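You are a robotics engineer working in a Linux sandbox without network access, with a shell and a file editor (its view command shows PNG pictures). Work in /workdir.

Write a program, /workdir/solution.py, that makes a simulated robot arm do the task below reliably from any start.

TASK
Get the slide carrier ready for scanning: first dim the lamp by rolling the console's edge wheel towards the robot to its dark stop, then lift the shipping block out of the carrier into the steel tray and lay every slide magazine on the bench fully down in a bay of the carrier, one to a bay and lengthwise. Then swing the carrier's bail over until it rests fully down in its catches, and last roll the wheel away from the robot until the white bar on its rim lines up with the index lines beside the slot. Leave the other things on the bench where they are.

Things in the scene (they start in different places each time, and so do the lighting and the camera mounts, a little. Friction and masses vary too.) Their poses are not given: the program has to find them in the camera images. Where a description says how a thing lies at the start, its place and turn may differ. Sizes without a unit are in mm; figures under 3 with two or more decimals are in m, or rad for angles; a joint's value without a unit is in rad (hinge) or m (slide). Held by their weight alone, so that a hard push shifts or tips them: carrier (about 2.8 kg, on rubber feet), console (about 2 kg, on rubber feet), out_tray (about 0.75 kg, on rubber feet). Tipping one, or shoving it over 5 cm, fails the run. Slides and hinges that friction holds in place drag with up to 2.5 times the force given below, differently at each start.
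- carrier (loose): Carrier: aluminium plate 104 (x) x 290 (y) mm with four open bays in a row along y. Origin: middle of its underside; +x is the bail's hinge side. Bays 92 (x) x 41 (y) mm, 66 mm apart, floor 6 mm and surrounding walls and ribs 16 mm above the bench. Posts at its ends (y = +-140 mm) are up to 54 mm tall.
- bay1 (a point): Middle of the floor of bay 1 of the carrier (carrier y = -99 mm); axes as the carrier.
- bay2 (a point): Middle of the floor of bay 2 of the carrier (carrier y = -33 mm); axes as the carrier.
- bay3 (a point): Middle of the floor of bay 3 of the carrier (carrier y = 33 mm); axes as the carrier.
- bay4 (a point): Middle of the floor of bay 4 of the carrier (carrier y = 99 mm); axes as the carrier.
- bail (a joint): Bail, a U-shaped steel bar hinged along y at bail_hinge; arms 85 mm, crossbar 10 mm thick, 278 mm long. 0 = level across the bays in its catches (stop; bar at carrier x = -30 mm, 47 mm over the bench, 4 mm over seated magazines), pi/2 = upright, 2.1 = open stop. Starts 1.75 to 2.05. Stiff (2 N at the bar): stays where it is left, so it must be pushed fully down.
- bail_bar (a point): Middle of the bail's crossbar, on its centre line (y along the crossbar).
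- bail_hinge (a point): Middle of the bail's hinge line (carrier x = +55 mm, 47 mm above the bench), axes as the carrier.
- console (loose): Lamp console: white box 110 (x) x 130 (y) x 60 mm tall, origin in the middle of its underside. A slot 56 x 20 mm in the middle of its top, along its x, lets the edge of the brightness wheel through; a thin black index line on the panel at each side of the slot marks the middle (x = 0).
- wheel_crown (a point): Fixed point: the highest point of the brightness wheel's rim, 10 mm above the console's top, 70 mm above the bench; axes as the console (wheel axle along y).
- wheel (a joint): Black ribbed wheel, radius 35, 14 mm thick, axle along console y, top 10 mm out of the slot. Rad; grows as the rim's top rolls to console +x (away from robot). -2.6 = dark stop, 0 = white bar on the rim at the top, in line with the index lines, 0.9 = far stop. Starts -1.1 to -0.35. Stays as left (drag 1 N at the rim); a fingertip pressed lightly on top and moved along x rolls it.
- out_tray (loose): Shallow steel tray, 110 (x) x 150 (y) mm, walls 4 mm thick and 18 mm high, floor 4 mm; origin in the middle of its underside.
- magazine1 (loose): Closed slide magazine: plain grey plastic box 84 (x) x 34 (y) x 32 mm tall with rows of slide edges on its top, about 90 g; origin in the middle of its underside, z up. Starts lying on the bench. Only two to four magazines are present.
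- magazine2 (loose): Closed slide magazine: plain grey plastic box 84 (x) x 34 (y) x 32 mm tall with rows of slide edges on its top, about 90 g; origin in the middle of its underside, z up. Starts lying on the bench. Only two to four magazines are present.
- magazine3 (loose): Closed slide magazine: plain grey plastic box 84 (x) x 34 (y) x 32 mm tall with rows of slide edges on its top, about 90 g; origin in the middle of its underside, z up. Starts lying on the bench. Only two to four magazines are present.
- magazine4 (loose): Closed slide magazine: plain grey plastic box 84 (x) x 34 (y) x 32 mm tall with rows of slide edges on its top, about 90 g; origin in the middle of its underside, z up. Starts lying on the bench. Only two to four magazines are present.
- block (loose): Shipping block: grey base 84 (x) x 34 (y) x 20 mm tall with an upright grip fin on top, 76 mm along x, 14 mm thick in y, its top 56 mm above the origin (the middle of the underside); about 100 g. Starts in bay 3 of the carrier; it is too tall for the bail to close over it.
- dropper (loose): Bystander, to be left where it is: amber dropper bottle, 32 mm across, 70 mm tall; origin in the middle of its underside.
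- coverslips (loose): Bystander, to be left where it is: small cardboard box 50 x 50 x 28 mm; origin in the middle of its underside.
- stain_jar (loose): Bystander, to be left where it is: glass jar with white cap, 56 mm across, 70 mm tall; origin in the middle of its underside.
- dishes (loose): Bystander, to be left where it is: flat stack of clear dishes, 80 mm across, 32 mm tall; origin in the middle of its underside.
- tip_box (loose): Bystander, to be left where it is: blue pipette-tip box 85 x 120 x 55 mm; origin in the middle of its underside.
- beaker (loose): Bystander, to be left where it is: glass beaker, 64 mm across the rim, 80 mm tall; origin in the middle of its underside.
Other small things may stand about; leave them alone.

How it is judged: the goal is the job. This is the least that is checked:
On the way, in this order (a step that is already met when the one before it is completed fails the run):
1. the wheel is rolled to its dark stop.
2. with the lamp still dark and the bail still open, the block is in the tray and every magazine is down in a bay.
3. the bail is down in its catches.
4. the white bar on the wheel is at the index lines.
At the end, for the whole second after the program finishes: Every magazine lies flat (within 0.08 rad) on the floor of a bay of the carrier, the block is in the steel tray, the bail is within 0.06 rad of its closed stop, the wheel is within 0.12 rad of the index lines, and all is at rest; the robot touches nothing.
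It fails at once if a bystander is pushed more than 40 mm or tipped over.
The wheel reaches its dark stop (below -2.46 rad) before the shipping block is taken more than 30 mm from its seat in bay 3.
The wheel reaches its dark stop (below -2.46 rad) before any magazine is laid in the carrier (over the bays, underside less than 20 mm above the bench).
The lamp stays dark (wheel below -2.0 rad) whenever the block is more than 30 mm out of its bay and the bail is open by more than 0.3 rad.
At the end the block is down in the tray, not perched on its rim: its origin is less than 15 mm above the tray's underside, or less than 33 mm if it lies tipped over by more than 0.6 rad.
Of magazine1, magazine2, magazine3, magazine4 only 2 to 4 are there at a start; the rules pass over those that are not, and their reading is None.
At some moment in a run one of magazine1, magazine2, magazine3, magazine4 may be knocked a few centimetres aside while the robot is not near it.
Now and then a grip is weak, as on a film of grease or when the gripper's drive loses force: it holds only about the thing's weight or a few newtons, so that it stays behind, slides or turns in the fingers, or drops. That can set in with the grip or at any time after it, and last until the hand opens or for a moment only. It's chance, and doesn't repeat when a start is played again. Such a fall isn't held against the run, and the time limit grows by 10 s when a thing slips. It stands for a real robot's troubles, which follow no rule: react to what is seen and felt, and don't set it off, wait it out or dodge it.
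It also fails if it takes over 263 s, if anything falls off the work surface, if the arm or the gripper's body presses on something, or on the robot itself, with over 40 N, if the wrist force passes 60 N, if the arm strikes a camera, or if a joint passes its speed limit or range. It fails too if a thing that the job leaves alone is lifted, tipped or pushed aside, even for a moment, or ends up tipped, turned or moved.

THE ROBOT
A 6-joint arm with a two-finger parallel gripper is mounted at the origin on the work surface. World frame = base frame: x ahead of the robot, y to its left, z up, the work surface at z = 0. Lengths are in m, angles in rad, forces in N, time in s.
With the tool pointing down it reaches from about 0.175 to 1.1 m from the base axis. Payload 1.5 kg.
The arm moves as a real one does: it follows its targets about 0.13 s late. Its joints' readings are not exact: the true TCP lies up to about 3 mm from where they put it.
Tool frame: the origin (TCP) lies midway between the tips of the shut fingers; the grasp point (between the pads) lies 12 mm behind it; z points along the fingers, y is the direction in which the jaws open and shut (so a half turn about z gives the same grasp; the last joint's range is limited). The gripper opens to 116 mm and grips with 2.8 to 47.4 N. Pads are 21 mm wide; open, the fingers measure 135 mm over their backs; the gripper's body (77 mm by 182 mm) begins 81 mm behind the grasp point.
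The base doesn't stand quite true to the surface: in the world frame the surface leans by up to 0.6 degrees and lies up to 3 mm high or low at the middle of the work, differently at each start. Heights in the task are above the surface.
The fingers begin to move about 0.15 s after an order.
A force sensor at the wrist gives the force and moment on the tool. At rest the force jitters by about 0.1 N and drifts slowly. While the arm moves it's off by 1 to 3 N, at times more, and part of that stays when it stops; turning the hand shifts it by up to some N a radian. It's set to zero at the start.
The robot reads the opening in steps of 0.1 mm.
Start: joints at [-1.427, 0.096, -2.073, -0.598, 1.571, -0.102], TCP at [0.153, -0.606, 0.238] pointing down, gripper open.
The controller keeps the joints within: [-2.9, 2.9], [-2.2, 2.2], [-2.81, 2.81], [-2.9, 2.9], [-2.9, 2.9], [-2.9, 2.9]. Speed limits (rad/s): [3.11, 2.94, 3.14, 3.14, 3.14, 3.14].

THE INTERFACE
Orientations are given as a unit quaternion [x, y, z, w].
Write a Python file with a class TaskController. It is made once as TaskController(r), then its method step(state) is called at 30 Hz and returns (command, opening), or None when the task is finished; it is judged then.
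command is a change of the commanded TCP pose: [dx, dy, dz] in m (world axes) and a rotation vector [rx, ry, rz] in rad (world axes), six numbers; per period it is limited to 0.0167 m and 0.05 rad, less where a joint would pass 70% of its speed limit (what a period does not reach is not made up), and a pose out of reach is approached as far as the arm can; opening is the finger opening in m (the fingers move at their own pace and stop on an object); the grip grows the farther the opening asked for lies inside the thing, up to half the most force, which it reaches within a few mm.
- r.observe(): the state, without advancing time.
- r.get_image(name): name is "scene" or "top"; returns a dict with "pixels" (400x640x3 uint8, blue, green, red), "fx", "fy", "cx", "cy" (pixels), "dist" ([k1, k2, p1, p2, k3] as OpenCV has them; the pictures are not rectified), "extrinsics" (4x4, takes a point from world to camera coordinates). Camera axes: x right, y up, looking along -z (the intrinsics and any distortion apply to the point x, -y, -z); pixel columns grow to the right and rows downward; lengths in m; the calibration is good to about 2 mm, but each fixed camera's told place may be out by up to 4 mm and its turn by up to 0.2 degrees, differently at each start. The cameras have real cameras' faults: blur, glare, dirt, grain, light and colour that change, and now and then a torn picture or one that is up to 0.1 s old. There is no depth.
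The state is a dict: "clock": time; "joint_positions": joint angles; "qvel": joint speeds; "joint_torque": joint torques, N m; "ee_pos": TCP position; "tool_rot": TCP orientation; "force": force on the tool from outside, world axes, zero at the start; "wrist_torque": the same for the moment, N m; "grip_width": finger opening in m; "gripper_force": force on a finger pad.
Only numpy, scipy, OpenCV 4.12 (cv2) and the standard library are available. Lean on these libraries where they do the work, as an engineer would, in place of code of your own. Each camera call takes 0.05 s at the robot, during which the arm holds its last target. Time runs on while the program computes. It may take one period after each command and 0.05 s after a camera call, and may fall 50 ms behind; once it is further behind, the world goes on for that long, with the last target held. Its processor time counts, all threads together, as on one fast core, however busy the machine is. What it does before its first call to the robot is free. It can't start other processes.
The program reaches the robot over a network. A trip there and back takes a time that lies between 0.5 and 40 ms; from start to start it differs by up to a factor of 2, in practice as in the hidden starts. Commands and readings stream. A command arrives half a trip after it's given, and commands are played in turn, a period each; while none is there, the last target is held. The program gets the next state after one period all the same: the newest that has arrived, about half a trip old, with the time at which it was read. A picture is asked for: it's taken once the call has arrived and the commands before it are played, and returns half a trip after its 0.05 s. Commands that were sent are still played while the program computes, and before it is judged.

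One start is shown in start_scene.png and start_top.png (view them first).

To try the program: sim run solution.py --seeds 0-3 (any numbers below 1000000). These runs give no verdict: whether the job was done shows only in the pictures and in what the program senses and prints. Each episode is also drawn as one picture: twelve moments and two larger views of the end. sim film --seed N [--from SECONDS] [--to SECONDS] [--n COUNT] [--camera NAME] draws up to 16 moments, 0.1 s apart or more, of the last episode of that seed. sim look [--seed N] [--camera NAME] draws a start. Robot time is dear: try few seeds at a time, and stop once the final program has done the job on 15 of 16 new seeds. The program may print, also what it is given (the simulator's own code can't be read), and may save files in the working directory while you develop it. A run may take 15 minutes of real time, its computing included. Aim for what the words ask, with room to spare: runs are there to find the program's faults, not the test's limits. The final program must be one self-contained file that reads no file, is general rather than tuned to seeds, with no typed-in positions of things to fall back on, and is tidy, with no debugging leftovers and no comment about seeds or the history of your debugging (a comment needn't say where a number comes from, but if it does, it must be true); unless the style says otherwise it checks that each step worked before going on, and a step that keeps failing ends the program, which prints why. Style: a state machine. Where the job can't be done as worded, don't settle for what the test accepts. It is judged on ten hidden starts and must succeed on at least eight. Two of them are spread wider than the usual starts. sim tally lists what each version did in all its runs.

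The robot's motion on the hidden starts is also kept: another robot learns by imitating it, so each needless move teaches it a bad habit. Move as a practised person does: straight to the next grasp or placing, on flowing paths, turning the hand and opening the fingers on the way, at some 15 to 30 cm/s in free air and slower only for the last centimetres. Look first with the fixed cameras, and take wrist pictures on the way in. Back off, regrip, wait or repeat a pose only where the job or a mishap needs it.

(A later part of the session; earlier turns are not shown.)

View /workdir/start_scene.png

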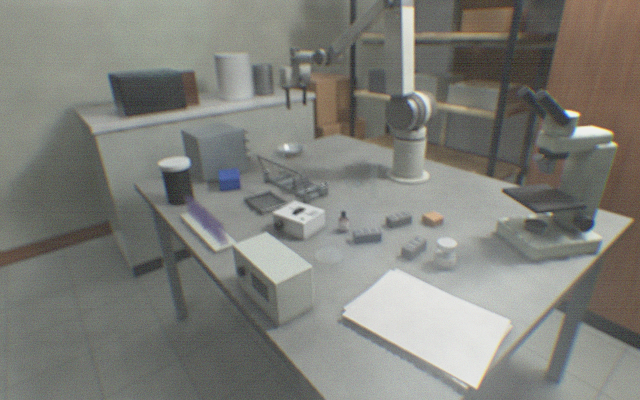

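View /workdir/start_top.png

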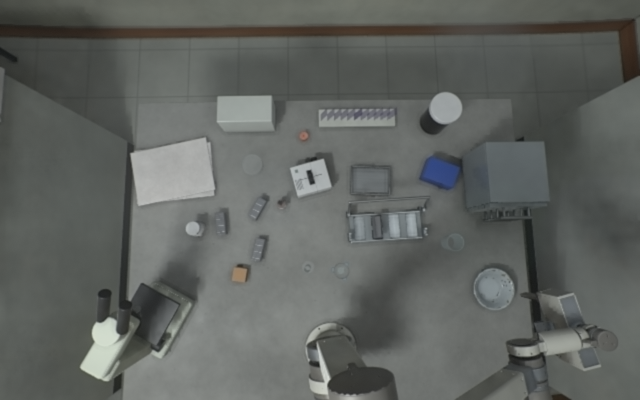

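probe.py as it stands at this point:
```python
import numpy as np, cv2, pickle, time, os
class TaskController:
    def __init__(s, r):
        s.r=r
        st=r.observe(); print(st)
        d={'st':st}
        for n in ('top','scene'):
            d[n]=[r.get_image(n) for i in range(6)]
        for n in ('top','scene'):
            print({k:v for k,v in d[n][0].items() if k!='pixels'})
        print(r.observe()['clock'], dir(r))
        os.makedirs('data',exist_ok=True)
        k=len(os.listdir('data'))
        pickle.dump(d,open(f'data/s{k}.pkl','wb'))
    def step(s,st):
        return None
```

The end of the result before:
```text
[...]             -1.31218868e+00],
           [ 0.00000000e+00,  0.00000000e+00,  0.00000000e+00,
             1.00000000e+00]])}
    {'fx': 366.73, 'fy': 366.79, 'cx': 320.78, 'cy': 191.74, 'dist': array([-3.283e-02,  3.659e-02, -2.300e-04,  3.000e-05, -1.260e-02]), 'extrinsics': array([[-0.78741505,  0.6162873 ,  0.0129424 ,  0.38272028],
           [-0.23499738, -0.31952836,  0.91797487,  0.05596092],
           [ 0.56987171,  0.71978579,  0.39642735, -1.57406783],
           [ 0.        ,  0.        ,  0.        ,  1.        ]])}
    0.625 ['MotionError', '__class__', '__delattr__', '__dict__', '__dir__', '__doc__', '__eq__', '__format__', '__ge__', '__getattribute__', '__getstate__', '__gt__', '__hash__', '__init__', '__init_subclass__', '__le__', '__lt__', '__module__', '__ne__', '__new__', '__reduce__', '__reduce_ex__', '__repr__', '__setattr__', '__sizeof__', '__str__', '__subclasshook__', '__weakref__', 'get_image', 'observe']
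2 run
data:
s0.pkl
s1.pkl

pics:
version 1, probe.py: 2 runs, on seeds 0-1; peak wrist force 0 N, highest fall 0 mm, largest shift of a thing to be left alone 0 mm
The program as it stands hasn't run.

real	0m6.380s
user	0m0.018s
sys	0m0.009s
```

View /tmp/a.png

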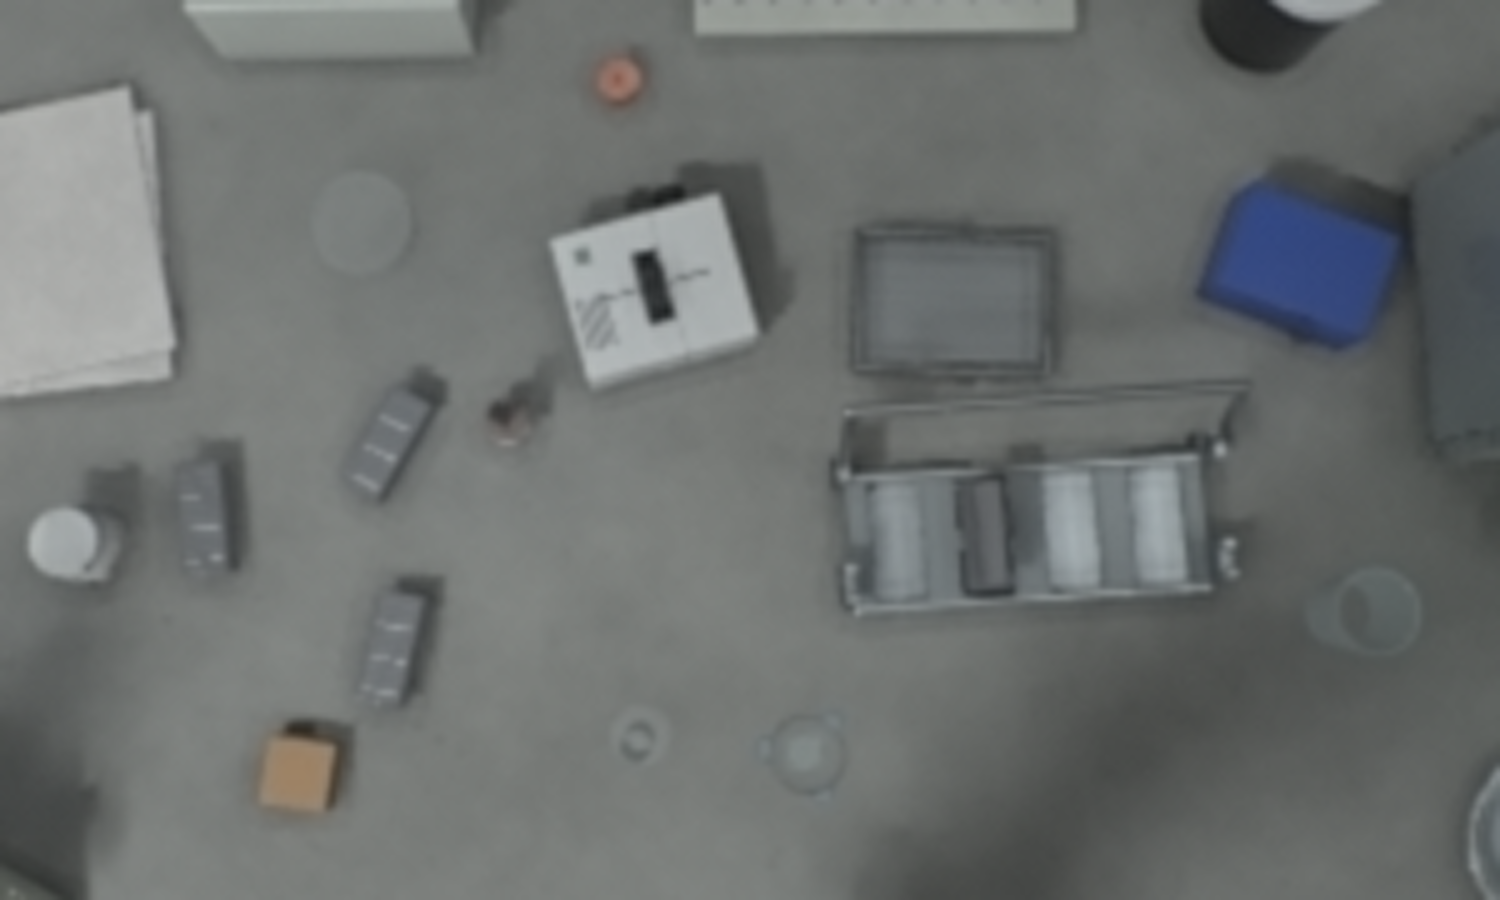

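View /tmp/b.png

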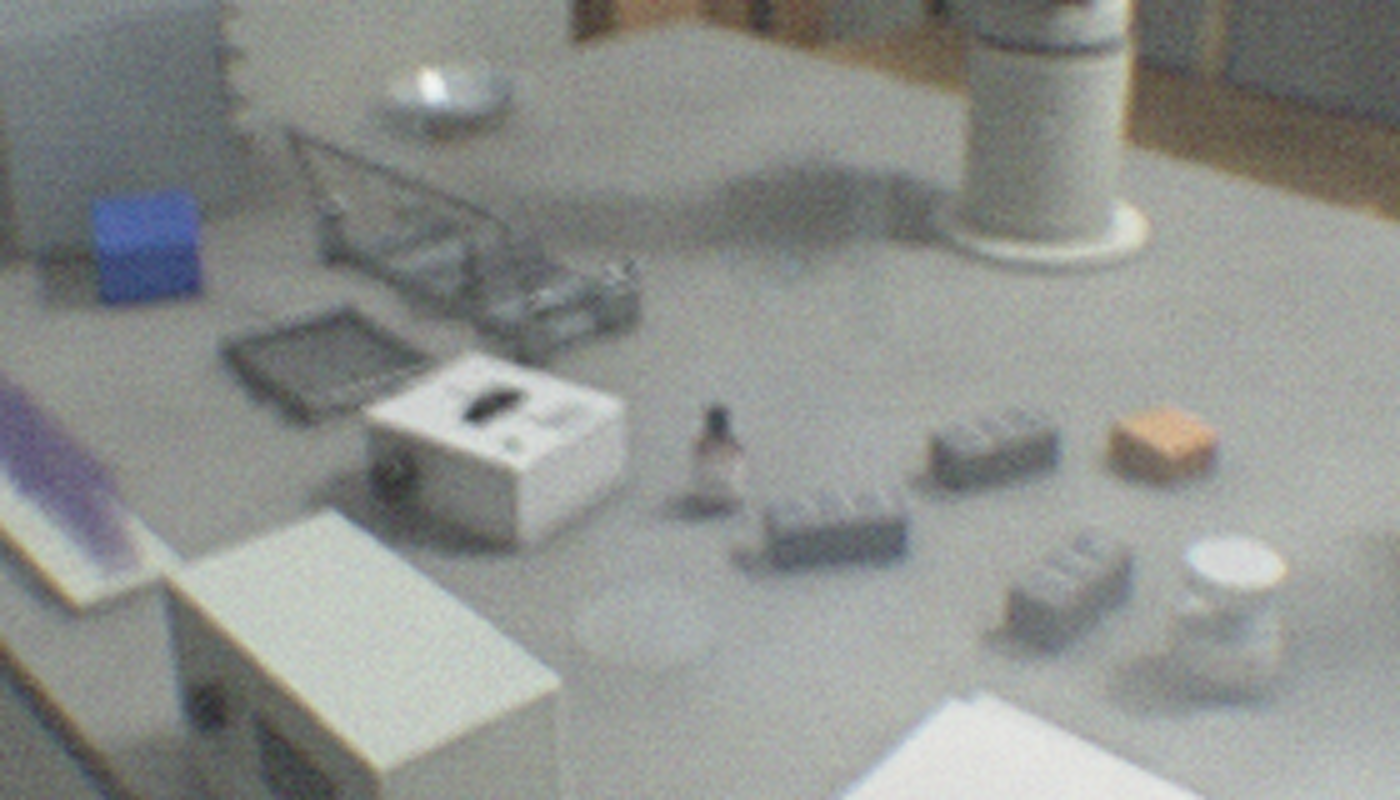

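```bash
cd /workdir; sim look --seed 2; sim look --seed 2 --camera top; ls -la pics . ; sim look --seed 2 --camera wrist
```

```text
picture: /workdir/pics/look_1.png
picture: /workdir/pics/look_2.png
.:
total 708
drwxr-xr-x  4 agent agent   4096 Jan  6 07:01 .
drwxr-xr-x 23 root  root    4096 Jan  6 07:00 ..
drwxr-xr-x  2 agent agent   4096 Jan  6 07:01 data
drwxr-xr-x  2 agent agent   4096 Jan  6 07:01 pics
-rw-r--r--  1 agent agent    554 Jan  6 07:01 probe.py
-rw-r--r--  1 agent agent 469757 Jan  1  1970 start_scene.png
-rw-r--r--  1 agent agent 229907 Jan  1  1970 start_top.png

pics:
total 632
drwxr-xr-x 2 agent agent   4096 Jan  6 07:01 .
drwxr-xr-x 4 agent agent   4096 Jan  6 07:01 ..
-rw-r--r-- 1 agent agent 342485 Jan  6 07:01 look_1.png
-rw-r--r-- 1 agent agent 290868 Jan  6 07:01 look_2.png
refused: cameras: scene, top
```

```bash
cd /workdir; sed -i 's/; print(st)//; /print({k/d; s/for n in (.top.,.scene.):\n            print//' probe.py; cat > probe.py <<'E'
import numpy as np, cv2, pickle, time, os
class TaskController:
    def __init__(s, r):
        st=r.observe()
        d={'st':st}
        for n in ('top','scene'):
            d[n]=[r.get_image(n) for i in range(5)]
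        k=len(os.listdir('data'))
        pickle.dump(d,open(f'data/s{k}.pkl','wb')); print(k)
    def step(s,st):
        return None
E
for i in $(seq 2 23); do sim run probe.py --seeds $i | tr '\n' ' ' | sed 's/peaks.*printed//'; echo; done
cat > lib0.py <<'E'
import numpy as np, cv2, pickle
def load(k): return pickle.load(open(f'/workdir/data/s{k}.pkl','rb'))
def proj(im,P):
    E=im['extrinsics']; c=(P@E[:3,:3].T+E[:3,3])*[1,-1,-1]
    x=c[...,0]/c[...,2]; y=c[...,1]/c[...,2]; k1,k2,p1,p2,k3=im['dist']
    r=x*x+y*y; f=1+r*(k1+r*(k2+r*k3))
    return np.stack([im['fx']*(x*f+2*p1*x*y+p2*(r+2*x*x))+im['cx'],im['fy']*(y*f+p1*(r+2*y*y)+2*p2*x*y)+im['cy']],-1)
def ortho(im,px,z,res=0.002,X=(0.15,0.85),Y=(-0.6,0.6)):
    xs=np.arange(X[1],X[0],-res); ys=np.arange(Y[1],Y[0],-res)
    P=np.stack([*np.meshgrid(xs,ys,indexing='ij'),np.full((len(xs),len(ys)),z)],-1)
    uv=proj(im,P).astype(np.float32)
    return cv2.remap(px,uv[...,0],uv[...,1],cv2.INTER_CUBIC)
def avg(ims): return np.mean([i['pixels'] for i in ims],0).astype(np.float32)
E
python3 -c "
from lib0 import *
for j in range(2):
  T=[]
  for k in range(12*j,12*j+12):
    d=load(k); o=ortho(d['top'][0],avg(d['top']),0.02).clip(0,255).astype(np.uint8); cv2.putText(o,str(k),(5,20),0,0.7,(0,255,255),2); T.append(o)
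  cv2.imwrite(f'/tmp/m{j}.png',np.vstack([np.hstack(T[i:i+3]) for i in range(0,12,3)]))
"
```

View /tmp/m0.png

View /tmp/m1.png

```text
seed 2: ran (1.82 s)   :     2 1 run 
seed 3: ran (1.83 s)   :     3 1 run 
seed 4: ran (1.83 s)   :     4 1 run 
seed 5: ran (1.84 s)   :     5 1 run 
seed 6: ran (1.84 s)   :     6 1 run 
seed 7: ran (1.82 s)   :     7 1 run 
seed 8: ran (1.82 s)   :     8 1 run 
seed 9: ran (1.83 s)   :     9 1 run 
seed 10: ran (1.84 s)   :     10 1 run 
seed 11: ran (1.83 s)   :     11 1 run 
seed 12: ran (1.82 s)   :     12 1 run 
seed 13: ran (1.84 s)   :     13 1 run 
seed 14: ran (1.83 s)   :     14 1 run 
seed 15: ran (1.84 s)   :     15 1 run 
seed 16: ran (1.83 s)   :     16 1 run 
seed 17: ran (1.83 s)   :     17 1 run 
seed 18: ran (1.82 s)   :     18 1 run 
seed 19: ran (1.82 s)   :     19 1 run 
seed 20: ran (1.84 s)   :     20 1 run 
seed 21: ran (1.83 s)   :     21 1 run 
seed 22: ran (1.82 s)   :     22 1 run 
seed 23: ran (1.82 s)   :     23 1 run
```

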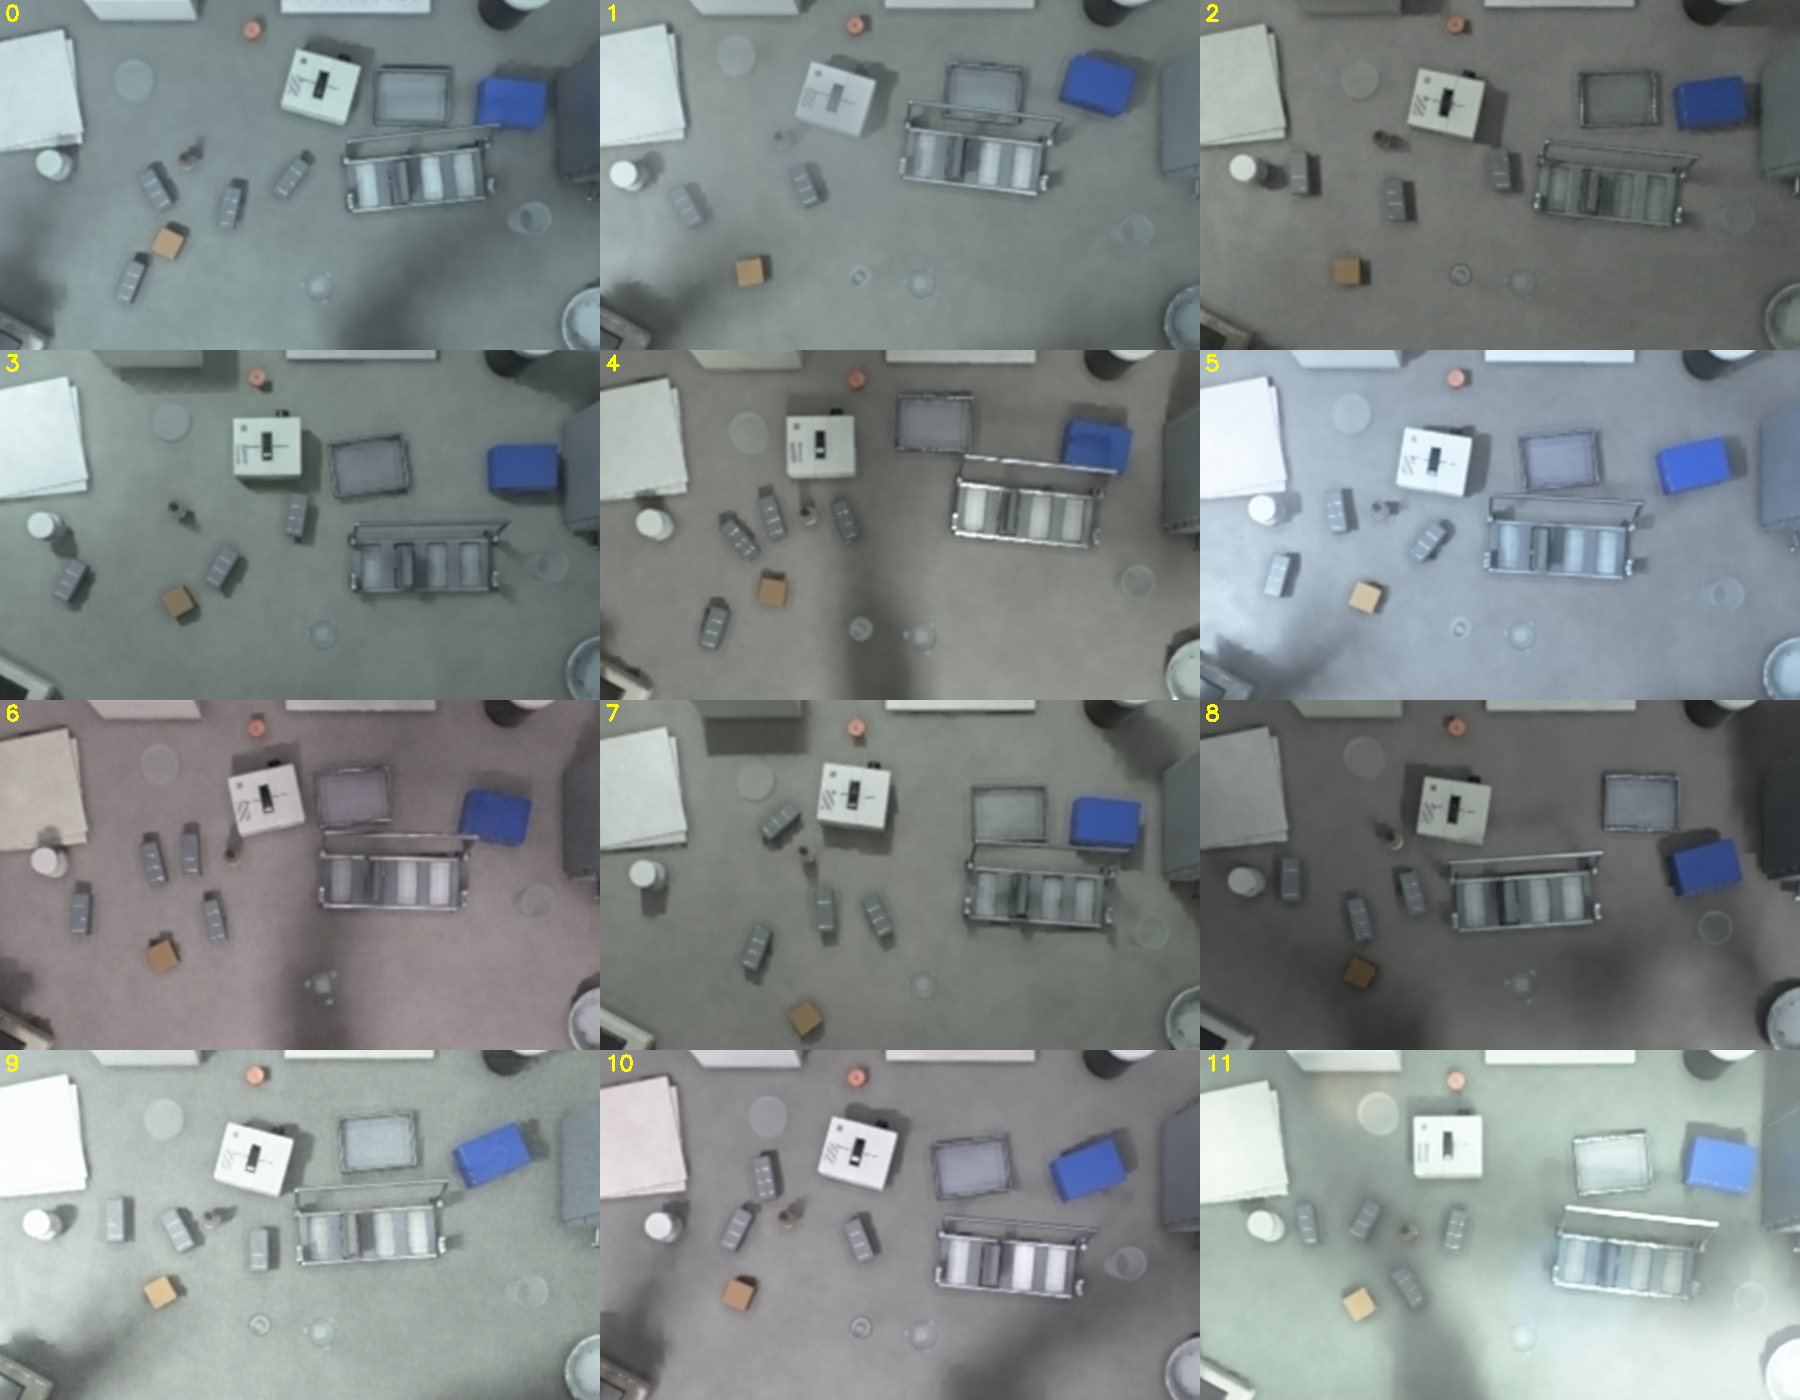

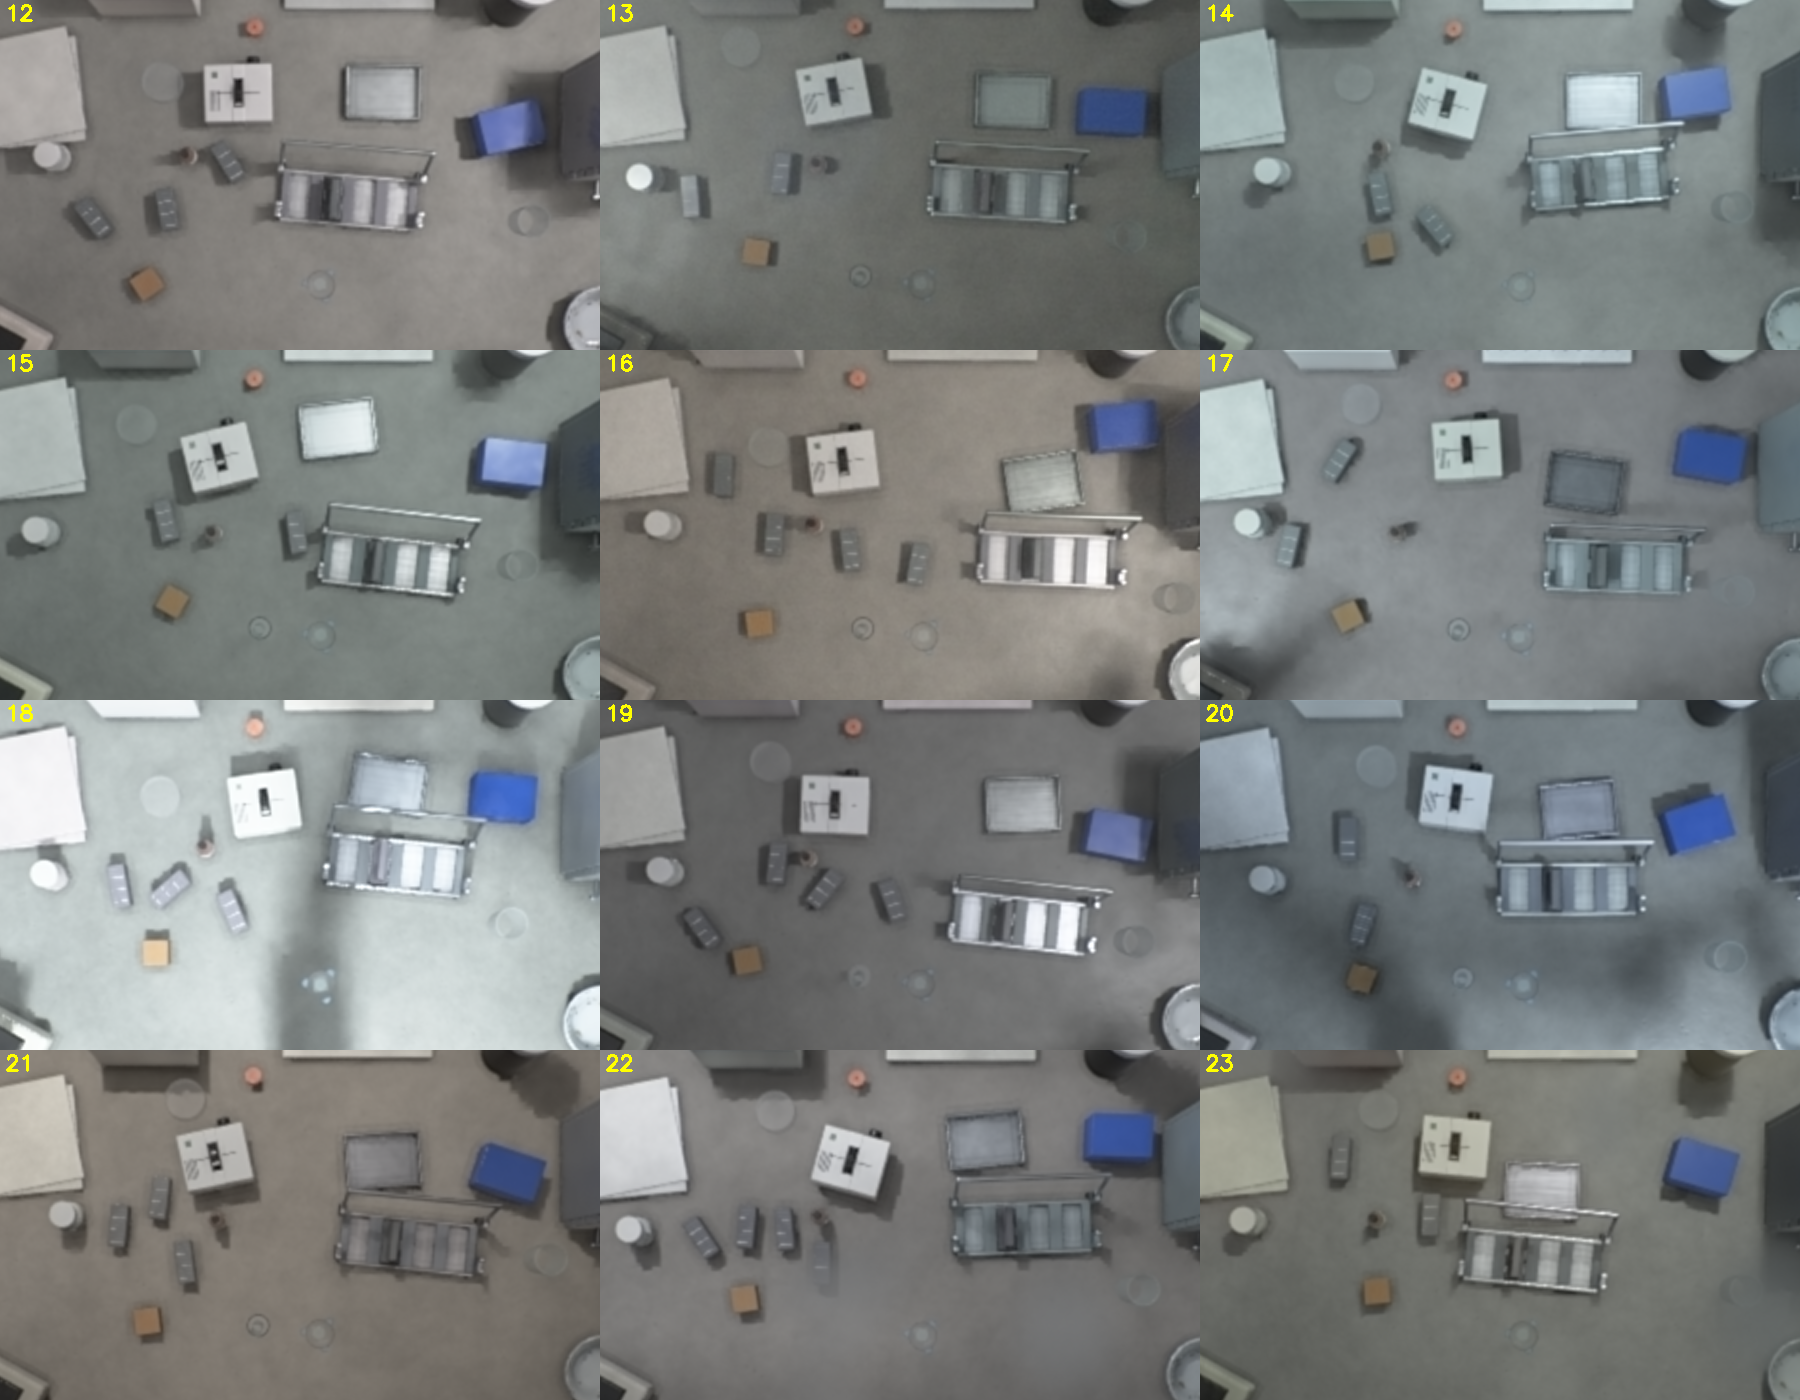

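```bash
cd /workdir; python3 -c "
from lib0 import *
T=[]
for k in [0,1,2,8,11,13,18,22]:
    d=load(k); o=cv2.resize(avg(d['scene'])[130:290,200:500],None,fx=3,fy=3,interpolation=cv2.INTER_CUBIC).clip(0,255).astype(np.uint8); cv2.putText(o,str(k),(5,20),0,0.7,(0,255,255),2); T.append(o)
cv2.imwrite(f'/tmp/m0.png',np.vstack([np.hstack(T[i:i+2]) for i in range(0,8,2)]))
T=[]
for k in [0,2,4,10,15,21]:
    d=load(k); o=ortho(d['top'][0],avg(d['top']),0.016,0.0006,(0.37,0.76),(-0.42,0.12)); o=(o-o.min())/(np.percentile(o,99.5)-o.min())*255; o=o.clip(0,255).astype(np.uint8); cv2.putText(o,str(k),(5,20),0,0.7,(0,255,255),2); T.append(o)
cv2.imwrite(f'/tmp/m1.png',np.vstack([np.hstack(T[i:i+2]) for i in range(0,6,2)]))
for k in range(6):
  d=load(k)
  for n in ('top','scene'):
    E=d[n][0]['extrinsics']; a=np.array([i['pixels'] for i in d[n]],float); print(k,n,-E[:3,:3].T@E[:3,3], a.std(0).mean(), a.mean((1,2,3)).round(1))
"
```

View /tmp/m0.png

View /tmp/m1.png

```text
0 top [0.37411816 0.03050031 1.36842959] 5.147683041798856 [125.  134.6 125.  116.8 125.  125. ]
0 scene [1.21152711 0.91500711 0.5676795 ] 2.3590009165283874 [118.5 118.  118.1 118.4 117.9 118.7]
1 top [0.37805243 0.01243392 1.34724774] 15.676693166631543 [124.5 152.7 104.6 126.4 108.6 117.1]
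1 scene [1.20498733 0.93326704 0.61802466] 9.246643123682102 [121.1 123.5 122.6 122.3 121.8 121.1]
2 top [0.37005277 0.0381572  1.36956937] 11.046828219659362 [ 96.9 116.   81.8  97.   97.6]
2 scene [1.2237667  0.93706467 0.60512484] 1.8601951008173072 [122.4 122.6 122.7 122.3 123. ]
3 top [0.37212931 0.0267961  1.36785935] 4.595290576678059 [111.3 111.3 111.2 111.3  99.9]
3 scene [1.21741994 0.92361216 0.6064352 ] 1.9881328033584293 [118.9 119.2 119.3 118.9 119.5]
4 top [0.37150586 0.01936148 1.37545731] 13.143982590380265 [108.4 141.2 109.1 109.7 110. ]
4 scene [1.22468973 0.95208803 0.59449244] 4.209977701370385 [127.7 126.5 128.1 126.3 127.3]
5 top [0.37195345 0.0305751  1.35783712] 11.516314096395014 [168.5 138.2 138.9 145.4 139.4]
5 scene [1.21036519 0.9180656  0.60379871] 7.497663519641324 [120.8 121.1 120.6 120.7 120.6]
```

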